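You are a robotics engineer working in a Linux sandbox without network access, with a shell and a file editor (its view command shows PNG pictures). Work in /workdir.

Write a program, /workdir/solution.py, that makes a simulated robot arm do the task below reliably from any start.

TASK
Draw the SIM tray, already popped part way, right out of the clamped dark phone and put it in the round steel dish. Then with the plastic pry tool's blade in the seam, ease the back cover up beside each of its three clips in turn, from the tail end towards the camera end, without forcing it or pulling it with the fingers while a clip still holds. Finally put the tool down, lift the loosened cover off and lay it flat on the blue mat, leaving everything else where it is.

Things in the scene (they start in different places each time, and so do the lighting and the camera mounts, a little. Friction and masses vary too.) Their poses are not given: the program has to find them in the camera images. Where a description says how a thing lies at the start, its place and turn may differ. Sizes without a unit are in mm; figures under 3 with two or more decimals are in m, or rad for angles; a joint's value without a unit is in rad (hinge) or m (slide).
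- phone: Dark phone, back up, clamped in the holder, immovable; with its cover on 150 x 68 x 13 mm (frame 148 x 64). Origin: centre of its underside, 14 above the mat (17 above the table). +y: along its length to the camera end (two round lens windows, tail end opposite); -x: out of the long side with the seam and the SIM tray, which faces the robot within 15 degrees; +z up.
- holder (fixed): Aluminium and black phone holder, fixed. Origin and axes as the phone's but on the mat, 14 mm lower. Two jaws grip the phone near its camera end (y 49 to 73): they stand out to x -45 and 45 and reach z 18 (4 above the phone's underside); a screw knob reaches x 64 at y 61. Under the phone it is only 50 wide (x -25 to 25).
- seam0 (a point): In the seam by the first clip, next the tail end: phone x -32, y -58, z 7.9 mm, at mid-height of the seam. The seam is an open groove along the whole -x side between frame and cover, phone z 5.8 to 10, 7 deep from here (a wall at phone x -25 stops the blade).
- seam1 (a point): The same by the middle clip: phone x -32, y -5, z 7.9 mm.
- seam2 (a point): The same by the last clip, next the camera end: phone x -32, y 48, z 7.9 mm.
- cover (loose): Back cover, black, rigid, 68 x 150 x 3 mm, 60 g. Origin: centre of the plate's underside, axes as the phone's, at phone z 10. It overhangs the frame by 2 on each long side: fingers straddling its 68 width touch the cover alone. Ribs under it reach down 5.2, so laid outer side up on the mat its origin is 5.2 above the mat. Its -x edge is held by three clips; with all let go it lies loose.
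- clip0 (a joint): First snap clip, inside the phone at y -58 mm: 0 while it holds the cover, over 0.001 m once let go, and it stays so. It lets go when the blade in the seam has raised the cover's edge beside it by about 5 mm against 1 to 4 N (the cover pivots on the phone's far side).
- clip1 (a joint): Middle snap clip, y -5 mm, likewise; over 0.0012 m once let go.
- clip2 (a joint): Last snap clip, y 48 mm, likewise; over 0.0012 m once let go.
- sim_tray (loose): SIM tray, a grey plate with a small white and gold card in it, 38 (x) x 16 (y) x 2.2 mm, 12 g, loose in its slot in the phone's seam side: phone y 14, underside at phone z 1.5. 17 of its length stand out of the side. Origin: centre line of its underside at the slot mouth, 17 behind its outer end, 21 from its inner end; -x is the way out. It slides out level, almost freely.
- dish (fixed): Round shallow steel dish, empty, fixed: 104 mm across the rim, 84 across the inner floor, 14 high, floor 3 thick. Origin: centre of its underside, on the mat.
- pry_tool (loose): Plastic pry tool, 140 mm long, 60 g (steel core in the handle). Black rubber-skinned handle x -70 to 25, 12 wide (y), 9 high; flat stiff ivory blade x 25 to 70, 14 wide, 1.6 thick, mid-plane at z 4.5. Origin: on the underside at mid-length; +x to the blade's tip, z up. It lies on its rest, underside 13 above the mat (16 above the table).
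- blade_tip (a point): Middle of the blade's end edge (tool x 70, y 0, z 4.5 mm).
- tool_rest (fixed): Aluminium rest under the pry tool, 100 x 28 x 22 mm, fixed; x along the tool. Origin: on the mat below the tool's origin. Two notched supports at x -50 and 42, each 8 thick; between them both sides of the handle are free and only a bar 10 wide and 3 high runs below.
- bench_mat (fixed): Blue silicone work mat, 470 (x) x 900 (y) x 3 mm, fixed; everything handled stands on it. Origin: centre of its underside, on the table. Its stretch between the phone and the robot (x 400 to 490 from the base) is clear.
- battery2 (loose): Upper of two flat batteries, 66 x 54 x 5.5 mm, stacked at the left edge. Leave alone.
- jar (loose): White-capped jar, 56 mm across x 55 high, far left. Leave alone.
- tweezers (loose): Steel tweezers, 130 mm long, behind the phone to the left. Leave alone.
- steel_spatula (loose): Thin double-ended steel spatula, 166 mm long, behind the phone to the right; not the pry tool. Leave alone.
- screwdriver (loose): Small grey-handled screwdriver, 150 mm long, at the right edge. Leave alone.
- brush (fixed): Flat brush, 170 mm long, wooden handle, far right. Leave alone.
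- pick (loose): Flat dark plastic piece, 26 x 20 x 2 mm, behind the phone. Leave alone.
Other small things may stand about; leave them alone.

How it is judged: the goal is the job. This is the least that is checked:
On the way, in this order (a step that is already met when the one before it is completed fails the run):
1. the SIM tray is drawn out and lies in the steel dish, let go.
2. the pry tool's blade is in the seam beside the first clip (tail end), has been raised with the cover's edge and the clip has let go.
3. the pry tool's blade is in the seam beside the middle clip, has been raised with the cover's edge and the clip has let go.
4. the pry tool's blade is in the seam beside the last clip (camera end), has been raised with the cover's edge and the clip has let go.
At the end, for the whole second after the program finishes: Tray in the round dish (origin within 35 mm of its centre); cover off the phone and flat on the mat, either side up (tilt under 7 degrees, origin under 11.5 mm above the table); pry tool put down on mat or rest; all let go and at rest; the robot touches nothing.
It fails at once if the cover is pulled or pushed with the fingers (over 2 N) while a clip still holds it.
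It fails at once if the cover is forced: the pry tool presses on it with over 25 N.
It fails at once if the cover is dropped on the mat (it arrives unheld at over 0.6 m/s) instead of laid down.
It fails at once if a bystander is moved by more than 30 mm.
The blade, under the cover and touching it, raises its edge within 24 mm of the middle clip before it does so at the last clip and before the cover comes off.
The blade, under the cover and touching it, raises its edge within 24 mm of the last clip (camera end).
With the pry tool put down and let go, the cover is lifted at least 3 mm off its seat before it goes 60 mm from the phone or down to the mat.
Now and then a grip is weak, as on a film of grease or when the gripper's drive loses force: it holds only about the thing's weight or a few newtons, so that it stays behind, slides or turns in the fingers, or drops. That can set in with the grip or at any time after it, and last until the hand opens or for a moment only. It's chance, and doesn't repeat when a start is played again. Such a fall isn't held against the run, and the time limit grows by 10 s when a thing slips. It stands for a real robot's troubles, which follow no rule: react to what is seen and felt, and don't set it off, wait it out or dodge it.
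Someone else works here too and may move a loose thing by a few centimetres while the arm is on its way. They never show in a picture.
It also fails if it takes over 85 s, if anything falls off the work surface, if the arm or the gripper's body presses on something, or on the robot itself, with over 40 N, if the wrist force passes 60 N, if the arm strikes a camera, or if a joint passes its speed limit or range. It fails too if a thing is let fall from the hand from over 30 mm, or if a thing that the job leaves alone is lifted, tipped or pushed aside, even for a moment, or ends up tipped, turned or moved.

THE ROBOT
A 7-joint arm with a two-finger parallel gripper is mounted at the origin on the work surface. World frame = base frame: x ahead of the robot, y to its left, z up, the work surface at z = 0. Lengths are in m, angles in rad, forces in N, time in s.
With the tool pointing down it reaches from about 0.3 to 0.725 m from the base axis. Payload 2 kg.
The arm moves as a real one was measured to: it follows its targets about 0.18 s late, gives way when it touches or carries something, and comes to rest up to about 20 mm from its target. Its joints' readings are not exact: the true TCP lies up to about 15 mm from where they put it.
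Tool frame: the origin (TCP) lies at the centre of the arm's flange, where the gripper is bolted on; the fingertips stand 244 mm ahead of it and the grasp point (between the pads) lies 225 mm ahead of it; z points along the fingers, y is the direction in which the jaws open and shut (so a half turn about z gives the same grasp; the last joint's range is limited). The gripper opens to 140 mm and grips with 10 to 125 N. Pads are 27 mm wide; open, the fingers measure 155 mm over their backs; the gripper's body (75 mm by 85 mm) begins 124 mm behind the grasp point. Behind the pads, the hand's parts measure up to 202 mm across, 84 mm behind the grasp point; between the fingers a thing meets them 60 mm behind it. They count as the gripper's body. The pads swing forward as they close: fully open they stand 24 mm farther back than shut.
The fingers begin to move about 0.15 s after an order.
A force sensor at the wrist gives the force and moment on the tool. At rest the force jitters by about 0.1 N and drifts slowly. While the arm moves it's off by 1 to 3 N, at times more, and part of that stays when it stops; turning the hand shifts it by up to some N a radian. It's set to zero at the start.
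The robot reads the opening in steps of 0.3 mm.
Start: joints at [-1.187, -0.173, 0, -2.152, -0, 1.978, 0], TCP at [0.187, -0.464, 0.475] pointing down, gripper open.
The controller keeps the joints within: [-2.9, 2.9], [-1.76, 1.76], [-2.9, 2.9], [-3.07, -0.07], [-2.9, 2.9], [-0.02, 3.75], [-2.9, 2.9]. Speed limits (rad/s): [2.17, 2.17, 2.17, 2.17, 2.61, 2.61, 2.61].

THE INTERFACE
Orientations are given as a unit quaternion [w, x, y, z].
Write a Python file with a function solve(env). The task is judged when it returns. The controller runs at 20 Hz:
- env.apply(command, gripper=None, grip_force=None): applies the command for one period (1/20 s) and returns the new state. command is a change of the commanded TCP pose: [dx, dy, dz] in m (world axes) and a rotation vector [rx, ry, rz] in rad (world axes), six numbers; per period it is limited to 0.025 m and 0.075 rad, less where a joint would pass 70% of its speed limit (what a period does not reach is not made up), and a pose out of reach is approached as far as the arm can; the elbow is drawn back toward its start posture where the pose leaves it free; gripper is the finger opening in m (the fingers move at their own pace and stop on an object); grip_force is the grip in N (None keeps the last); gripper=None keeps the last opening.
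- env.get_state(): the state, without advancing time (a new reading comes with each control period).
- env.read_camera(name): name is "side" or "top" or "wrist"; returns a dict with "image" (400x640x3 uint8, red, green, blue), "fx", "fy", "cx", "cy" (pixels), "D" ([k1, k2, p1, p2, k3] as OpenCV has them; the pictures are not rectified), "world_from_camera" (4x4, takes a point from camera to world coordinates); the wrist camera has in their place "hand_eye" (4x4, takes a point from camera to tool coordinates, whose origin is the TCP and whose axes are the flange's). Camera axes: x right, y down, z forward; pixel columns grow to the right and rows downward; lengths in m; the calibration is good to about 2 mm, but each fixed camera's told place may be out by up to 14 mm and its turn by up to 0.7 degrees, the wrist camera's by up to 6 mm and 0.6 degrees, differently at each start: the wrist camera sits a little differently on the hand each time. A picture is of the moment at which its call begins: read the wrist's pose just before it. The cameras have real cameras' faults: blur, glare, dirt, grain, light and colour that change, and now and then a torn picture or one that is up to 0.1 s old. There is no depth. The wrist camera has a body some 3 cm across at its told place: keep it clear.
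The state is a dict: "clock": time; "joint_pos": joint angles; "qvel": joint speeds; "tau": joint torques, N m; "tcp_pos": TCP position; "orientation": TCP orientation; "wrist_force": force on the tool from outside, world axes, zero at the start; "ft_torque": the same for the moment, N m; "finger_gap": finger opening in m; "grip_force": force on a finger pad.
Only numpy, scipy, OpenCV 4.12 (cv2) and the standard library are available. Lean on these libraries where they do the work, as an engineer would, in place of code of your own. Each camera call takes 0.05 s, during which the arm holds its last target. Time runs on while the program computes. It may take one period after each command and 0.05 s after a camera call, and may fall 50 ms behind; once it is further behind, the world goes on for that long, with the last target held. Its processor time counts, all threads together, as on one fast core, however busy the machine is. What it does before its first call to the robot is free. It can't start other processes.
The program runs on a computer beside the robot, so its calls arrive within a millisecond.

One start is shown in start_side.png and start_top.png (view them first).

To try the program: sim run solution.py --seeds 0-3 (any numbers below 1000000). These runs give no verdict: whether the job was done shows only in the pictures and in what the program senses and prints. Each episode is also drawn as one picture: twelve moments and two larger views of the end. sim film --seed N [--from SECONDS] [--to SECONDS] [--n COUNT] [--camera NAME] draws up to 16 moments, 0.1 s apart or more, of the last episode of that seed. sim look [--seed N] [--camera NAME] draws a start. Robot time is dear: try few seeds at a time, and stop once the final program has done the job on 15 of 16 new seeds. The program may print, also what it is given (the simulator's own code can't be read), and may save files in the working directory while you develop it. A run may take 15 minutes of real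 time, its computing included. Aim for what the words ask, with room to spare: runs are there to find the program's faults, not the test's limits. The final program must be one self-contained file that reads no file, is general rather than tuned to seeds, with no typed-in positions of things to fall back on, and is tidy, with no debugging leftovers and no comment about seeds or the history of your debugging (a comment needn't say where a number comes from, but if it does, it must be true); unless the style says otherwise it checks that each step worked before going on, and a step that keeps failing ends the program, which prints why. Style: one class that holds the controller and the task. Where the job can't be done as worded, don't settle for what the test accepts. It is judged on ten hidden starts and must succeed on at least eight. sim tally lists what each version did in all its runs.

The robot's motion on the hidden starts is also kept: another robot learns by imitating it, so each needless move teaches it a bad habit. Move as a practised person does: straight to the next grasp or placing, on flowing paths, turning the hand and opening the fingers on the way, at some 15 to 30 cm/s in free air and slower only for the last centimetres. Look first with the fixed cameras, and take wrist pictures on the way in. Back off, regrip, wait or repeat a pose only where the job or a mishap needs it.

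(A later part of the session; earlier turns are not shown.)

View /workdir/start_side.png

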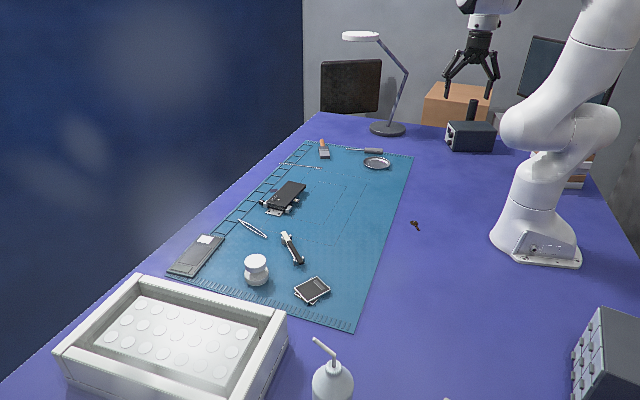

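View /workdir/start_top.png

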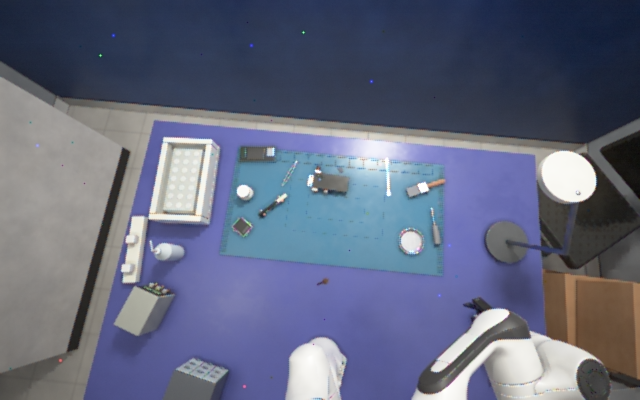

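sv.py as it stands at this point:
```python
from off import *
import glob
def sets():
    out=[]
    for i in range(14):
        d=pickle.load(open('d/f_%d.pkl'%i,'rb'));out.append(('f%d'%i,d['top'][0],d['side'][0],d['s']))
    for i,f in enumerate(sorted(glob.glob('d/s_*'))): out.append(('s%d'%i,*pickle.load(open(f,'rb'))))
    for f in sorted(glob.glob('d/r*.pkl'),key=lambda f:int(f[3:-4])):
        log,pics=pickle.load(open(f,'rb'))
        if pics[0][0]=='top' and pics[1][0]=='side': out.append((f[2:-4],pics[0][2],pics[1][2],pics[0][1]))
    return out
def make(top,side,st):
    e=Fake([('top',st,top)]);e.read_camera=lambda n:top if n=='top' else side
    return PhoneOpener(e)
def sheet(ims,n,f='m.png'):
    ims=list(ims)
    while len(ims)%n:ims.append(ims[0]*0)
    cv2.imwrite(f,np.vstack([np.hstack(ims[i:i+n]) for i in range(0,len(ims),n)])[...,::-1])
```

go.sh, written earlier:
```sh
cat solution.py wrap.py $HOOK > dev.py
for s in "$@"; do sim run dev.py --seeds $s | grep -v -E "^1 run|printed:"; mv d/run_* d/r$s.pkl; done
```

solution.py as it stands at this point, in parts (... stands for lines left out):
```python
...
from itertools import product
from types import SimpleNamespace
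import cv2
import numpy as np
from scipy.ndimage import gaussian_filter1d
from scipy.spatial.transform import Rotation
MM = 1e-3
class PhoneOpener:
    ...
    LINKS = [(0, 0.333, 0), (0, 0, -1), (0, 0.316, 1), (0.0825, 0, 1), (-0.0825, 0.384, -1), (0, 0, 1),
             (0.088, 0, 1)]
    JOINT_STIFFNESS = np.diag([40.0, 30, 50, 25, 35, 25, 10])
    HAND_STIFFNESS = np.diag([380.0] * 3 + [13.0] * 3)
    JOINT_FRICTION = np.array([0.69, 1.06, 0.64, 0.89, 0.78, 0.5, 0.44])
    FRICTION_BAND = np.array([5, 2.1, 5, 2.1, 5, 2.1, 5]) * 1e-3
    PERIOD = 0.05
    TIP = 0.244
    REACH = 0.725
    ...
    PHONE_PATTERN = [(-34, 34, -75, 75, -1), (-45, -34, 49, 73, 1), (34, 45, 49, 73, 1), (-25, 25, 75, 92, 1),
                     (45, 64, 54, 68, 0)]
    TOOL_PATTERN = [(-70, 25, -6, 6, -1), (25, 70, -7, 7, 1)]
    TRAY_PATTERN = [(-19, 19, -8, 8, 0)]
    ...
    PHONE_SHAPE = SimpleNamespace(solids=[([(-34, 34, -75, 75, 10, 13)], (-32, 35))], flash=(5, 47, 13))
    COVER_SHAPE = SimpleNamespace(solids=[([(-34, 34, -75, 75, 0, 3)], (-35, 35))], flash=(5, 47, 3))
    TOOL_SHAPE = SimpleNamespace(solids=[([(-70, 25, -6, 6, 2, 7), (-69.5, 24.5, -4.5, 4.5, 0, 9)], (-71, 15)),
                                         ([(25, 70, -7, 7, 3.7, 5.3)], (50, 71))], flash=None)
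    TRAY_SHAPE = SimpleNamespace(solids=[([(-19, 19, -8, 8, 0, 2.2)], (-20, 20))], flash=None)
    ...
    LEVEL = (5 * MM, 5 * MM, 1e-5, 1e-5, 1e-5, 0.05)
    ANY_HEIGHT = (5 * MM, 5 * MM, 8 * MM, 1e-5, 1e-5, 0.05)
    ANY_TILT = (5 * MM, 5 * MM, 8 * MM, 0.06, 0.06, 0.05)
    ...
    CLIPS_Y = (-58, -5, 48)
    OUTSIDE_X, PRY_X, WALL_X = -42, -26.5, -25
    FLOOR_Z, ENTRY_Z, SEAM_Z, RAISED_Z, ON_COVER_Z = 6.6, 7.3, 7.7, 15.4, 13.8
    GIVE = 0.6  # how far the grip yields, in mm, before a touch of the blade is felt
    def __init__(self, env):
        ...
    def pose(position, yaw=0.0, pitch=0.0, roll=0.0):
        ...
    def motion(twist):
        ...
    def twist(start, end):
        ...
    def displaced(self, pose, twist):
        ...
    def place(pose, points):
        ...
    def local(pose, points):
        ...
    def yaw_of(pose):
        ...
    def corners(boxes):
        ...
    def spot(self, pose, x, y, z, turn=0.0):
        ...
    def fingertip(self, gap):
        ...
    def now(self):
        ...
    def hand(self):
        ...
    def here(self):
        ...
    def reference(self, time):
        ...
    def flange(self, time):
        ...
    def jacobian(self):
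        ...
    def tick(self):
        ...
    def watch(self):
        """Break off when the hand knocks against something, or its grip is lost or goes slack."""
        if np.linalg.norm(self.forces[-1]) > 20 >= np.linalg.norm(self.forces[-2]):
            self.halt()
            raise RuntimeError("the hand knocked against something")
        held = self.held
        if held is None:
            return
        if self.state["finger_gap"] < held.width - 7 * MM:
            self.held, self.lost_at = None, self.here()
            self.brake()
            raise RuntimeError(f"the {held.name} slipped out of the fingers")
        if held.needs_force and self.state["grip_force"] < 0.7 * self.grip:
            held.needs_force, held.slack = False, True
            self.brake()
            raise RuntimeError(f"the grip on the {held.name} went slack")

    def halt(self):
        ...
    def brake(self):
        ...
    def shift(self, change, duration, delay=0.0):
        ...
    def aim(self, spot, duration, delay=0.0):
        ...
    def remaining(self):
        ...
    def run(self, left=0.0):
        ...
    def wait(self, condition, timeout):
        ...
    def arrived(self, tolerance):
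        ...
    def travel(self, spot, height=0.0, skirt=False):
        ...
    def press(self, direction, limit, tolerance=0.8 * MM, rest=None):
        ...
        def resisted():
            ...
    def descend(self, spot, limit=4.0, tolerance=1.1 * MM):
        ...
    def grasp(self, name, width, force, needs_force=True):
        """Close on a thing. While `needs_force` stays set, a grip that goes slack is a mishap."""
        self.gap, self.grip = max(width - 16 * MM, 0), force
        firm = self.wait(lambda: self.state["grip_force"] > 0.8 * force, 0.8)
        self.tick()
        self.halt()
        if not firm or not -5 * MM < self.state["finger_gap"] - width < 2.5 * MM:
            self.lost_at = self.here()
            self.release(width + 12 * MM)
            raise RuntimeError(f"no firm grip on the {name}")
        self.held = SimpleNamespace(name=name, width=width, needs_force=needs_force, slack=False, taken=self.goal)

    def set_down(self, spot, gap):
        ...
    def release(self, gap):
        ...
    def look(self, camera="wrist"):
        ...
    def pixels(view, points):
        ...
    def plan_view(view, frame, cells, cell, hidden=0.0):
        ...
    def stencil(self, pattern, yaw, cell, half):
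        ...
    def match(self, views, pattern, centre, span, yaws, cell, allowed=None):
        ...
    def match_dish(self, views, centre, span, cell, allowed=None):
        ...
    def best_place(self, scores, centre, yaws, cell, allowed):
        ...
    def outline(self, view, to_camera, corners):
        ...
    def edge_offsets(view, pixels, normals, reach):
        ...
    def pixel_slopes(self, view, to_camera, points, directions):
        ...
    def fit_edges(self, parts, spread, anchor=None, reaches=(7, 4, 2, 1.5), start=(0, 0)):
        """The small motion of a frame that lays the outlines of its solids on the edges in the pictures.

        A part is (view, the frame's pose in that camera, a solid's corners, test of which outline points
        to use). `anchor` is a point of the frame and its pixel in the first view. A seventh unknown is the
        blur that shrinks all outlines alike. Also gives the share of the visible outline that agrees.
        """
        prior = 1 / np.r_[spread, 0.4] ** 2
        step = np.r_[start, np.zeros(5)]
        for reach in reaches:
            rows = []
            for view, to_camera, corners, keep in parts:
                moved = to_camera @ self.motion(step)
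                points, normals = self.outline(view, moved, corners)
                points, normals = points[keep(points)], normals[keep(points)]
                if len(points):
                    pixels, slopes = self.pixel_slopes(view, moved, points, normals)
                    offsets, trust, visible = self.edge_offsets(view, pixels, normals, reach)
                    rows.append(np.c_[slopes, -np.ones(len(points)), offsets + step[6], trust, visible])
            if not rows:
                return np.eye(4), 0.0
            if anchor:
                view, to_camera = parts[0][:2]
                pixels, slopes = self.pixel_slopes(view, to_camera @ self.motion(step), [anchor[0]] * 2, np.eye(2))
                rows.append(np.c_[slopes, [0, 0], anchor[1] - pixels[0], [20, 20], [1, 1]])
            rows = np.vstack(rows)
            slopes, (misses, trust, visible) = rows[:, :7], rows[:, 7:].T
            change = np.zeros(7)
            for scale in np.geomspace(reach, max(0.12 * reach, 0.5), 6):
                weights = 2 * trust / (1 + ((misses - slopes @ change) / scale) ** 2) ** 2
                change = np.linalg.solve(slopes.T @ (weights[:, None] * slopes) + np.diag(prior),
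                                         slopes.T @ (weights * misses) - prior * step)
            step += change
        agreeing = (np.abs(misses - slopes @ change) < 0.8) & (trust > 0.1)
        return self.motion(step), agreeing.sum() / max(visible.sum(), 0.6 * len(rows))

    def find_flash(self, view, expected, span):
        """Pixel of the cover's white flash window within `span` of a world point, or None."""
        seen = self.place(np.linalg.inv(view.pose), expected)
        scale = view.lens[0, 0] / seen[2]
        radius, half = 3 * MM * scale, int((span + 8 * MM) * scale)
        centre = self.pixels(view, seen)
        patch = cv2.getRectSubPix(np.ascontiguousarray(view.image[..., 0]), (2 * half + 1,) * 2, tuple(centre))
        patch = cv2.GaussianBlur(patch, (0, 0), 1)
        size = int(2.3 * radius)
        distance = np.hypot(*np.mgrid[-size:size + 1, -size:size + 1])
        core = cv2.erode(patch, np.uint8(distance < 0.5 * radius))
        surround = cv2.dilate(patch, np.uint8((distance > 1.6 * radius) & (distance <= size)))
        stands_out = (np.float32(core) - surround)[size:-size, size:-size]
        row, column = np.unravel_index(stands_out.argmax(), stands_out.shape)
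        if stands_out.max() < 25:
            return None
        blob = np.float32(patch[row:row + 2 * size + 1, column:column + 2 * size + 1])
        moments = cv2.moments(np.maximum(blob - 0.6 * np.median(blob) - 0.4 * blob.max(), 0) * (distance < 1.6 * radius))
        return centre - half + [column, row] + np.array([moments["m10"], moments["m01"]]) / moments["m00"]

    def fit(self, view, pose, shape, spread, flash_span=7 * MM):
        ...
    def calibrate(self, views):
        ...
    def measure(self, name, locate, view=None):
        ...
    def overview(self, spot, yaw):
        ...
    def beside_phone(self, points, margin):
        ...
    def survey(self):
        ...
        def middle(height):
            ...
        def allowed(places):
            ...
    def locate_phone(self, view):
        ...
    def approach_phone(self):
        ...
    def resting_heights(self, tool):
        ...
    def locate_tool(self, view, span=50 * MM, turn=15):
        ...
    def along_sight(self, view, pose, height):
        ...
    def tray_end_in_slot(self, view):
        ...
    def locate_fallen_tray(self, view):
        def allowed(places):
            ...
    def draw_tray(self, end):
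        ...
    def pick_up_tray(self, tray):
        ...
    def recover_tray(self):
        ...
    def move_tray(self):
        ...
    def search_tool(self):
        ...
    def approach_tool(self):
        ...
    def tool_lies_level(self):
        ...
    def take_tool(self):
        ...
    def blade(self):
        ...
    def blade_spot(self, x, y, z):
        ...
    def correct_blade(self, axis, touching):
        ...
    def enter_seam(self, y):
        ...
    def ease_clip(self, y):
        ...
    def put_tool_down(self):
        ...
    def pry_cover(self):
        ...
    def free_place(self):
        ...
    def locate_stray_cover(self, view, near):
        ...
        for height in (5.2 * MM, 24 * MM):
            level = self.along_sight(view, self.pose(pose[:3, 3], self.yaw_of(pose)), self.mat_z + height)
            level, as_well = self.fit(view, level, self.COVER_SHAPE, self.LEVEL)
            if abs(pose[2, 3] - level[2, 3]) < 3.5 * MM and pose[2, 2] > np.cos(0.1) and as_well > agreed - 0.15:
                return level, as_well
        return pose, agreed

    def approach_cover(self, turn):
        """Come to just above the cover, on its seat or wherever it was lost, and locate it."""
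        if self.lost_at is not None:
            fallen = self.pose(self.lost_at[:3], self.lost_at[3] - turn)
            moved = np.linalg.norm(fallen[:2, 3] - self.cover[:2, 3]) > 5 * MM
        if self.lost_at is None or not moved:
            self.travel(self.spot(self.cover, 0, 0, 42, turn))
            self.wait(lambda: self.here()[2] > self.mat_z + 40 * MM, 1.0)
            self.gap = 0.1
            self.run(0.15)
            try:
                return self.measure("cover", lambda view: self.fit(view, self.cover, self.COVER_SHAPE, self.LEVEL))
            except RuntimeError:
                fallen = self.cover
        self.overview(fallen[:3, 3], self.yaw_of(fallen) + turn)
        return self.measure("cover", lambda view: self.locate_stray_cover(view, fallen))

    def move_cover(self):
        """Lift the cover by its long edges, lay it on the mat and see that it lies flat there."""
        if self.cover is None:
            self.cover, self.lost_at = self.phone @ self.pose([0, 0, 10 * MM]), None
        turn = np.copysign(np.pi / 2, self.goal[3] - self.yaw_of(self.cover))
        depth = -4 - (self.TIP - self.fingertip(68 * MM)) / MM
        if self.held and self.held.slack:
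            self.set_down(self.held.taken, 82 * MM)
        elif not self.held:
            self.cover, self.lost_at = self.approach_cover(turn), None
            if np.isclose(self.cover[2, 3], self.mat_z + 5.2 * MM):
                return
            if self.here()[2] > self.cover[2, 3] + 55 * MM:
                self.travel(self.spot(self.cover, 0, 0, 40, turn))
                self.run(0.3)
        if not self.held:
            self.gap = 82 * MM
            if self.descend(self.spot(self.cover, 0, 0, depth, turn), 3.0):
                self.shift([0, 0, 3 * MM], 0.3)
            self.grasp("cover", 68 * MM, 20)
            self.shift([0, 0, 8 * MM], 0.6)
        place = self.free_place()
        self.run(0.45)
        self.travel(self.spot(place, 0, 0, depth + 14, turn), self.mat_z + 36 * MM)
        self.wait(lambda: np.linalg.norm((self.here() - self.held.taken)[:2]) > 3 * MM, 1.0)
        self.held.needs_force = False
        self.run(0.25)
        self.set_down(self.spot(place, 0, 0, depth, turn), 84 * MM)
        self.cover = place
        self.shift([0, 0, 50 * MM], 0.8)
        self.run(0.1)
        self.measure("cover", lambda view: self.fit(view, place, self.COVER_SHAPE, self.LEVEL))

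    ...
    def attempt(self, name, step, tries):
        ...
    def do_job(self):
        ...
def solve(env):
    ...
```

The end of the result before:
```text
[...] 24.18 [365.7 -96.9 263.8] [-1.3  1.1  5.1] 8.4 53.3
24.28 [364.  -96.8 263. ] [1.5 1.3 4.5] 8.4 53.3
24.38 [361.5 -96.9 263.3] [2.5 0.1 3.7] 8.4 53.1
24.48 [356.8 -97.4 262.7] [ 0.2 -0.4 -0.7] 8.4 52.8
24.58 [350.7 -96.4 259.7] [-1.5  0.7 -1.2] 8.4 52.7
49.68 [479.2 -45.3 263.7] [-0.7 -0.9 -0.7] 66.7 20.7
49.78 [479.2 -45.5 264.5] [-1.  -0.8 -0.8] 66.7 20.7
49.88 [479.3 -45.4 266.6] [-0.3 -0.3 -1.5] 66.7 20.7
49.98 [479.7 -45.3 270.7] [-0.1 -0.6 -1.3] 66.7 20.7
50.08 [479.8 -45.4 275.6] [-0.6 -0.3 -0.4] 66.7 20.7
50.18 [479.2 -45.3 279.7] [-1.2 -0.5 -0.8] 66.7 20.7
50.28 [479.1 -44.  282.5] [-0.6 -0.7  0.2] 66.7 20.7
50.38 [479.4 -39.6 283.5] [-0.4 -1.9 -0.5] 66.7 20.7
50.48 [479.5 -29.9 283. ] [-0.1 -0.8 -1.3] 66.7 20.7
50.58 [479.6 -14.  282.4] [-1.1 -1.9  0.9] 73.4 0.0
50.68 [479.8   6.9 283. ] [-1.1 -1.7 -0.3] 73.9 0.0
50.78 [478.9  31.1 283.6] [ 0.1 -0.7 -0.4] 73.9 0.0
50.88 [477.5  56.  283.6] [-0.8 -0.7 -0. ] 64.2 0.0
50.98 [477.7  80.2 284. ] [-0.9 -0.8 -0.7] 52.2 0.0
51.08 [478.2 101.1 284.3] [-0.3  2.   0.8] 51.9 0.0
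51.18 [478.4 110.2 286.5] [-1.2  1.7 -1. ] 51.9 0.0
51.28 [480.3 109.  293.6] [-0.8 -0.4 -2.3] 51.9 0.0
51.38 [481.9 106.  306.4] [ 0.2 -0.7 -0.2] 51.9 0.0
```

```bash
cd /workdir && python3 - <<'E'
s=open('solution.py').read()
s=s.replace('''        if self.state["finger_gap"] < held.width - 7 * MM:
            self.held, self.lost_at = None, self.here()
''','''        if self.state["finger_gap"] < held.width - 7 * MM:
            self.held, self.lost_at = None, held.last_felt
''')
s=s.replace('''        if held.needs_force and self.state["grip_force"] < 0.7''','''        if self.state["grip_force"] > 0.3:
            held.last_felt = self.here()
        if held.needs_force and self.state["grip_force"] < 0.7''')
s=s.replace('''        self.held = SimpleNamespace(name=name, width=width, needs_force=needs_force, slack=False, taken=self.goal)
''','''        self.held = SimpleNamespace(name=name, width=width, needs_force=needs_force, slack=False,
                                    taken=self.here(), last_felt=self.here())
''')
old=s[s.index("    def approach_cover("):s.index("    def move_cover(")]
new='''    def approach_cover(self, turn):
        """Come to just above the cover, on its seat or wherever it was lost, and locate it."""
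        if self.lost_at is None or np.linalg.norm(self.lost_at[:2] - self.cover[:2, 3]) < 5 * MM:
            self.travel(self.spot(self.cover, 0, 0, 42, turn))
            self.wait(lambda: self.here()[2] > self.mat_z + 40 * MM, 1.0)
            self.gap = 0.1
            self.run(0.15)
            try:
                return self.measure("cover", lambda view: self.fit(view, self.cover, self.COVER_SHAPE, self.LEVEL))
            except RuntimeError:
                self.lost_at = self.here()
        near = self.pose(self.lost_at[:3], self.lost_at[3] - turn)
        self.overview(self.lost_at, self.lost_at[3])
        self.lost_at[:2] = (self.lost_at[:2] + self.cover[:2, 3]) / 2  # where to look next, should this look fail
        return self.measure("cover", lambda view: self.locate_stray_cover(view, near))

'''
s=s.replace(old,new)
open('solution.py','w').write(s)
E
(echo "WHAT='cover';COND=lambda o:np.linalg.norm((o.here()-o.held.taken)[:2])>.006"; cat hk_drop.py) > hk.py; HOOK=hk.py bash go.sh 2
```

```text
seed 2: ran (41.71 s, 0.71 s of it while the program computed)
  peaks (forces smoothed over 0.04 s; joint_speed as a share of its limit): {'wrist_N': 4.13, 'joint_speed': 0.6}
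       4.5 phone [1.0, 0.99] [569.   66.2  17. ] [-11.5  -0.   -0. ]
       14.9 pry tool [0.94, 0.93] [573.2 279.2  16. ] [13.1 -0.  -0. ]
       20.0 blade 0 [-26.5 -57.9   6.7] [-2.   0.   1.2]
       22.2 blade 2 [-26.5 -57.6   4.9] [-1.   0.5  1.1]
       25.0 blade 2 [-26.5  -4.7   5.9] [-1.1  0.1  1.9]
       27.8 blade 2 [-26.2  47.6   6.1] [-0.5  0.4  2.1]
       33.4 cover [0.68, 0.68] [568.   64.8  27. ] [-11.4  -0.   -0. ]
    35.1 s, moving the cover: the grip on the cover went slack
       35.7 descend True [0.  0.2 2.7]
       >>> emulated drop at 37.8
    38.4 s, moving the cover: the cover slipped out of the fingers
       40.2 cover [1.0, 1.0] [490.1  77.    8.2] [-7.6 -0.  -0. ]
    Done in 40.2 s.
seed 2 drawn, picture: /workdir/pics/film_68_2.png
```

```bash
cd /workdir && cat > t13.py <<'E'
from sv import *
import time
v,dv,pics,log=load('d/cd6.pkl')
v.calibrate([dv(2),dv(3)]);ims=[]
for i in (-1,-6):
  for y in (-.035,-.01):
    w=dv(len(pics)+i);t=time.process_time();p,a=v.locate_stray_cover(w,v.pose([.479,y,.04],np.radians(-3)));print(fmt(v,p),Rotation.from_matrix(p[:3,:3]).as_euler('ZYX',True),a,time.process_time()-t) if (Rotation:=solution.Rotation) else 0
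    ims.append(draw(v,w,p,v.COVER_SHAPE,1))
sheet(ims,2)
E
python3 t13.py
```

View /workdir/m.png

```text
[483.4 -12.6  27. ] -2.44 [-2.4382  0.      0.    ] 0.7857142857142857 0.30182926600000015
[483.4 -12.6  27. ] -2.44 [-2.4382  0.      0.    ] 0.7857142857142857 0.28790779
[483.4 -12.7  27. ] -2.44 [-2.4385  0.      0.    ] 0.7857142857142857 0.2832396669999999
[483.6 -12.7  26.7] -2.74 [-2.7372 -3.8542  1.6869] 0.9142857142857143 0.26157170100000005
```

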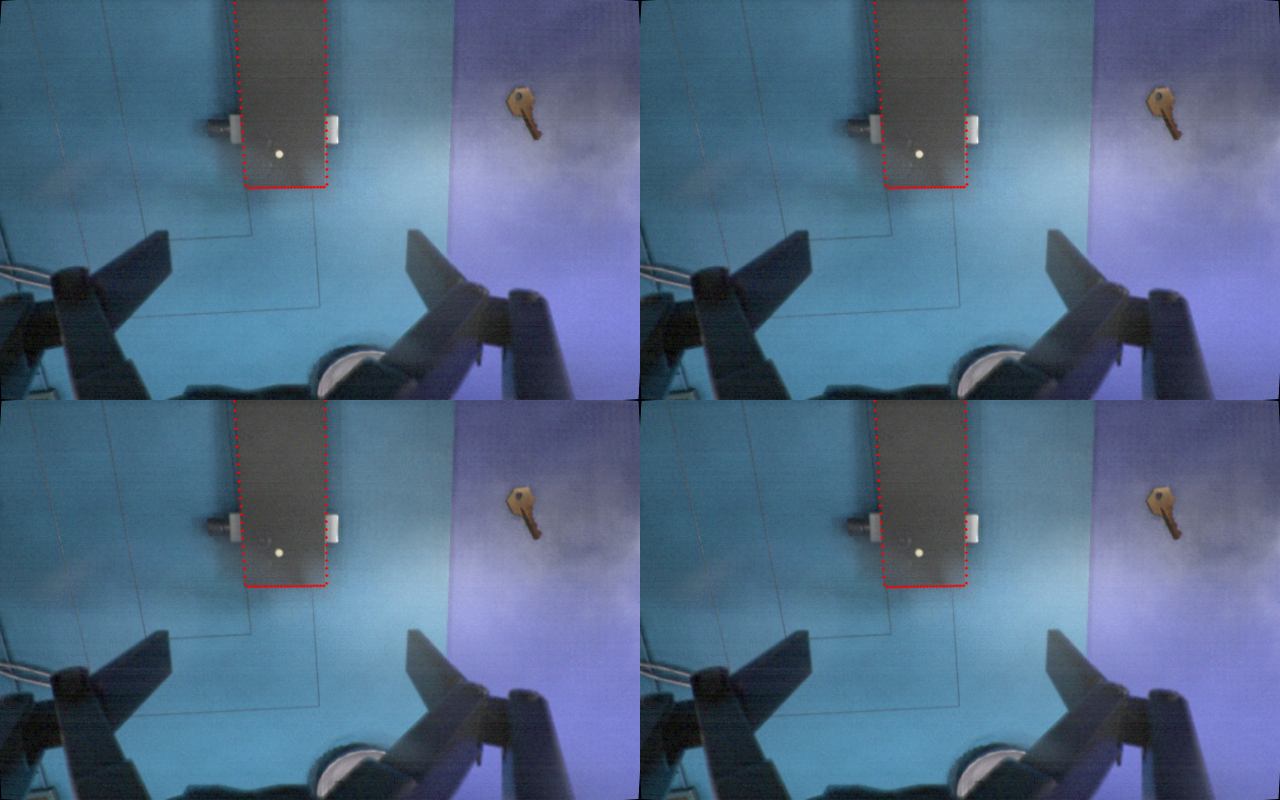

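```bash
cd /workdir && awk 'length>120{print FILENAME": "FNR": "length}' solution.py; python3 -m pyflakes solution.py 2>&1 | head; python3 - <<'E'
import re
s=open('solution.py').read()
for n in set(re.findall(r'def (\w+)',s))|set(re.findall(r'self\.(\w+)',s))|set(re.findall(r'\b[A-Z_]{3,}\b',s)):
    if len(re.findall(r'\b'+n+r'\b',s))<2: print('once',n)
E
sed -n '/def grasp/,/def release/p;/def calibrate/,/def measure/p;/def move_tray/,/def pry_cover/p' solution.py | head -90; wc -l solution.py
```

```text
solution.py: 545: 121
once BORDER_REFLECT
once PID
once WARP_INVERSE_MAP
once __init__
once BORDER_CONSTANT
once INTER_AREA
once INTER_NEAREST
once MORPH_ELLIPSE
    def grasp(self, name, width, force, needs_force=True):
        """Close on a thing. While `needs_force` stays set, a grip that goes slack is a mishap."""
        self.gap, self.grip = max(width - 16 * MM, 0), force
        firm = self.wait(lambda: self.state["grip_force"] > 0.8 * force, 0.8)
        self.tick()
        self.halt()
        if not firm or not -5 * MM < self.state["finger_gap"] - width < 2.5 * MM:
            self.lost_at = self.here()
            self.release(width + 12 * MM)
            raise RuntimeError(f"no firm grip on the {name}")
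        self.held = SimpleNamespace(name=name, width=width, needs_force=needs_force, slack=False,
                                    taken=self.here(), last_felt=self.here())

    def set_down(self, spot, gap):
        """Lower the held thing and let go. One that hangs askew touches early and is let swing level."""
        self.held.needs_force = False
        if self.descend(spot, 3.0, 1.4 * MM) and self.here()[2] > spot[2] + 4 * MM:
            self.grip = 10
            self.aim(spot, 0.6 + 25 * (self.here()[2] - spot[2]))
            self.press([0, 0, -1], 4.0)
        self.release(gap)

    def release(self, gap):
    def calibrate(self, views):
        """Correct the wrist camera's told mount so that the finger pads appear where they are."""
        told, parts = self.told_hand_eye, []
        for view, side in product(views, (-1, 1)):
            y, z = view.gap / 2 / MM, self.fingertip(view.gap) / MM
            pad = self.corners([(-13.5, 13.5, side * y, side * (y + 7.5), z - 65, z)])
            unmasked = SimpleNamespace(image=view.image, lens=view.lens, clear=np.ones_like(view.clear))
            parts.append((unmasked, np.eye(4), self.place(np.linalg.inv(told), pad),
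                          lambda p, z=z: self.place(told, p)[:, 2] > (z - 38) * MM))
        fits = []
        for start in 4 * MM * np.array([(0, 0), (1, 0), (-1, 0), (0, 1), (0, -1), (1, -1), (-1, 1), (1, 1), (-1, -1)]):
            motion, agreed = self.fit_edges(parts, [3 * MM] * 3 + [0.004] * 3, None, (10, 6, 3, 2, 1.5), start)
            if agreed > 0.45 and np.abs(motion[:3, 3]).max() < 8.5 * MM:
                fits.append((agreed, motion))
                if agreed > 0.8:
                    break
        if not fits:
            raise RuntimeError("the finger pads cannot be made out in the wrist pictures")
        self.hand_eye = told @ np.linalg.inv(max(fits, key=lambda fit: fit[0])[1])
        for view in views:
            view.pose = view.hand @ self.hand_eye

    def measure(self, name, locate, view=None):
    def move_tray(self):
        """Bring the tray into the dish."""
        if self.held and self.held.slack:
            self.release(30 * MM)
            self.lost_at = None
        if not self.held and self.lost_at is None:
            self.draw_tray(self.tray_end)
        elif not self.held:
            self.recover_tray()
        if self.held:
            self.dish = self.pose(self.dish[:3, 3], self.goal[3])
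            behind = -0.55 * self.tray_ahead
            self.travel(self.spot(self.dish, behind, 0, 38), self.mat_z + 38 * MM, skirt=True)
            self.run(0.3)
            seen, score = self.match_dish([self.look()], self.dish[:3, 3] + [0, 0, 13 * MM], 20 * MM, 2 * MM)
            if score > 0.35:
                self.dish[:2, 3] = seen[:2, 3]
            self.set_down(self.spot(self.dish, behind, 0, 5), 28 * MM)
        self.lost_at = None

    # ------------------------------------------------------------------ the pry tool

    def search_tool(self):
        self.overview(self.tool[:3, 3], self.yaw_of(self.tool))
        self.tool = self.measure("pry tool", lambda view: self.locate_tool(view, 0.11, 70))

    def approach_tool(self):
        """Come to just above the tool's handle, locating it on the way."""
        self.travel(self.spot(self.tool, -10, 0, 45), self.mat_z + 50 * MM)
        self.wait(lambda: self.here()[2] > self.mat_z + 30 * MM, 1.0)
        self.gap = 70 * MM
        for left in (0.35, 0.1):
            self.run(left)
            seen, agreed = self.locate_tool(self.look())
            if agreed > 0.5:
                self.tool[:2] = seen[:2]
                above = self.spot(self.tool, -10, 0, 45)
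                self.aim(above, 0.25 + 12 * np.linalg.norm((above - self.goal)[:2]) + abs(above[3] - self.goal[3]))
                self.run(0.12)
                break
        self.tool = self.measure("pry tool", self.locate_tool)

    def tool_lies_level(self):
        return np.isclose(self.tool[2, 3], self.resting_heights(self.tool)).any()
1055 solution.py
```

```bash
cd /workdir && python3 - <<'E'
s=open('solution.py').read()
s=s.replace('''        moments = cv2.moments(np.maximum(blob - 0.6 * np.median(blob) - 0.4 * blob.max(), 0) * (distance < 1.6 * radius))
''','''        blob = np.maximum(blob - 0.6 * np.median(blob) - 0.4 * blob.max(), 0)
        moments = cv2.moments(blob * (distance < 1.6 * radius))
''')
s=s.replace('''        blur that shrinks all outlines alike. Also gives the share of the visible outline that agrees.
''','''        blur that shrinks all outlines alike. The search begins at the sideways shift `start`. Also gives
        the share of the visible outline that agrees.
''')
s=s.replace('''        """Correct the wrist camera's told mount so that the finger pads appear where they are."""
''','''        """Correct the wrist camera's told mount so that the finger pads appear where they are.

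        Things behind a pad can draw a fit astray, so other starts are tried until one agrees well.
        """
''')
open('solution.py','w').write(s)
E
sim run solution.py --seeds 200-203
```

```text
seed 200: ran (39.61 s, 0.41 s of it while the program computed)
  peaks (forces smoothed over 0.04 s; joint_speed as a share of its limit): {'wrist_N': 2.98, 'joint_speed': 0.64}
  printed:
    Done in 38.3 s.
seed 201: ran (66.06 s, 2.16 s of it while the program computed)
  peaks (forces smoothed over 0.04 s; joint_speed as a share of its limit): {'wrist_N': 37.77, 'joint_speed': 0.68}
  printed:
    15.2 s, prying the cover: the grip on the pry tool went slack
    19.7 s, prying the cover: the grip on the pry tool went slack
    44.2 s, moving the cover: the cover slipped out of the fingers
    48.9 s, moving the cover: no firm grip on the cover
    54.3 s, moving the cover: no firm grip on the cover
    59.7 s, moving the cover: no firm grip on the cover
    64.8 s, moving the cover: the hand knocked against something
    Stopped: moving the cover failed 5 times.
seed 202: ran (38.48 s, 0.28 s of it while the program computed)
  peaks (forces smoothed over 0.04 s; joint_speed as a share of its limit): {'wrist_N': 4.32, 'joint_speed': 0.6}
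  printed:
    Done in 37.2 s.
seed 203: ran (40.33 s, 0.23 s of it while the program computed)
  peaks (forces smoothed over 0.04 s; joint_speed as a share of its limit): {'wrist_N': 3.28, 'joint_speed': 0.52}
  printed:
    Done in 39.0 s.
seed 200 drawn, picture: /workdir/pics/film_72_200.png
seed 201 drawn, picture: /workdir/pics/film_72_201.png
seed 202 drawn, picture: /workdir/pics/film_72_202.png
seed 203 drawn, picture: /workdir/pics/film_72_203.png
4 run
```

View /workdir/pics/film_72_201.png

```bash
cd /workdir && sim film --seed 201 --from 42.4 --to 49.9 --n 16 --camera wrist; sim film --seed 201 --from 42.6 --to 45.6 --n 16 --camera side
```

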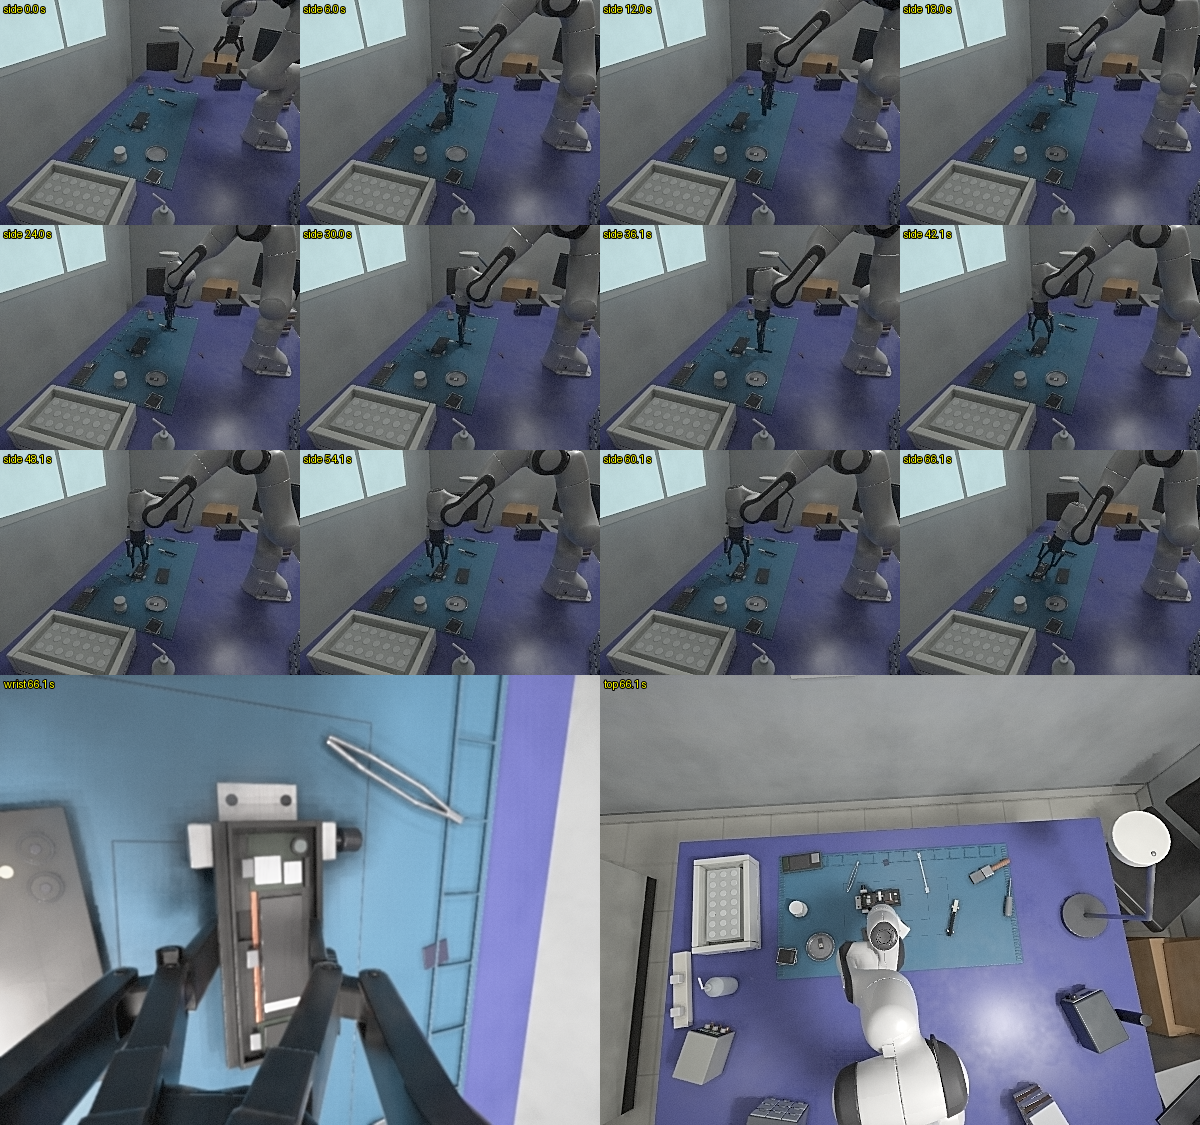

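```text
picture: /workdir/pics/part_5_201.png
picture: /workdir/pics/part_6_201.png
```

View /workdir/pics/part_5_201.png

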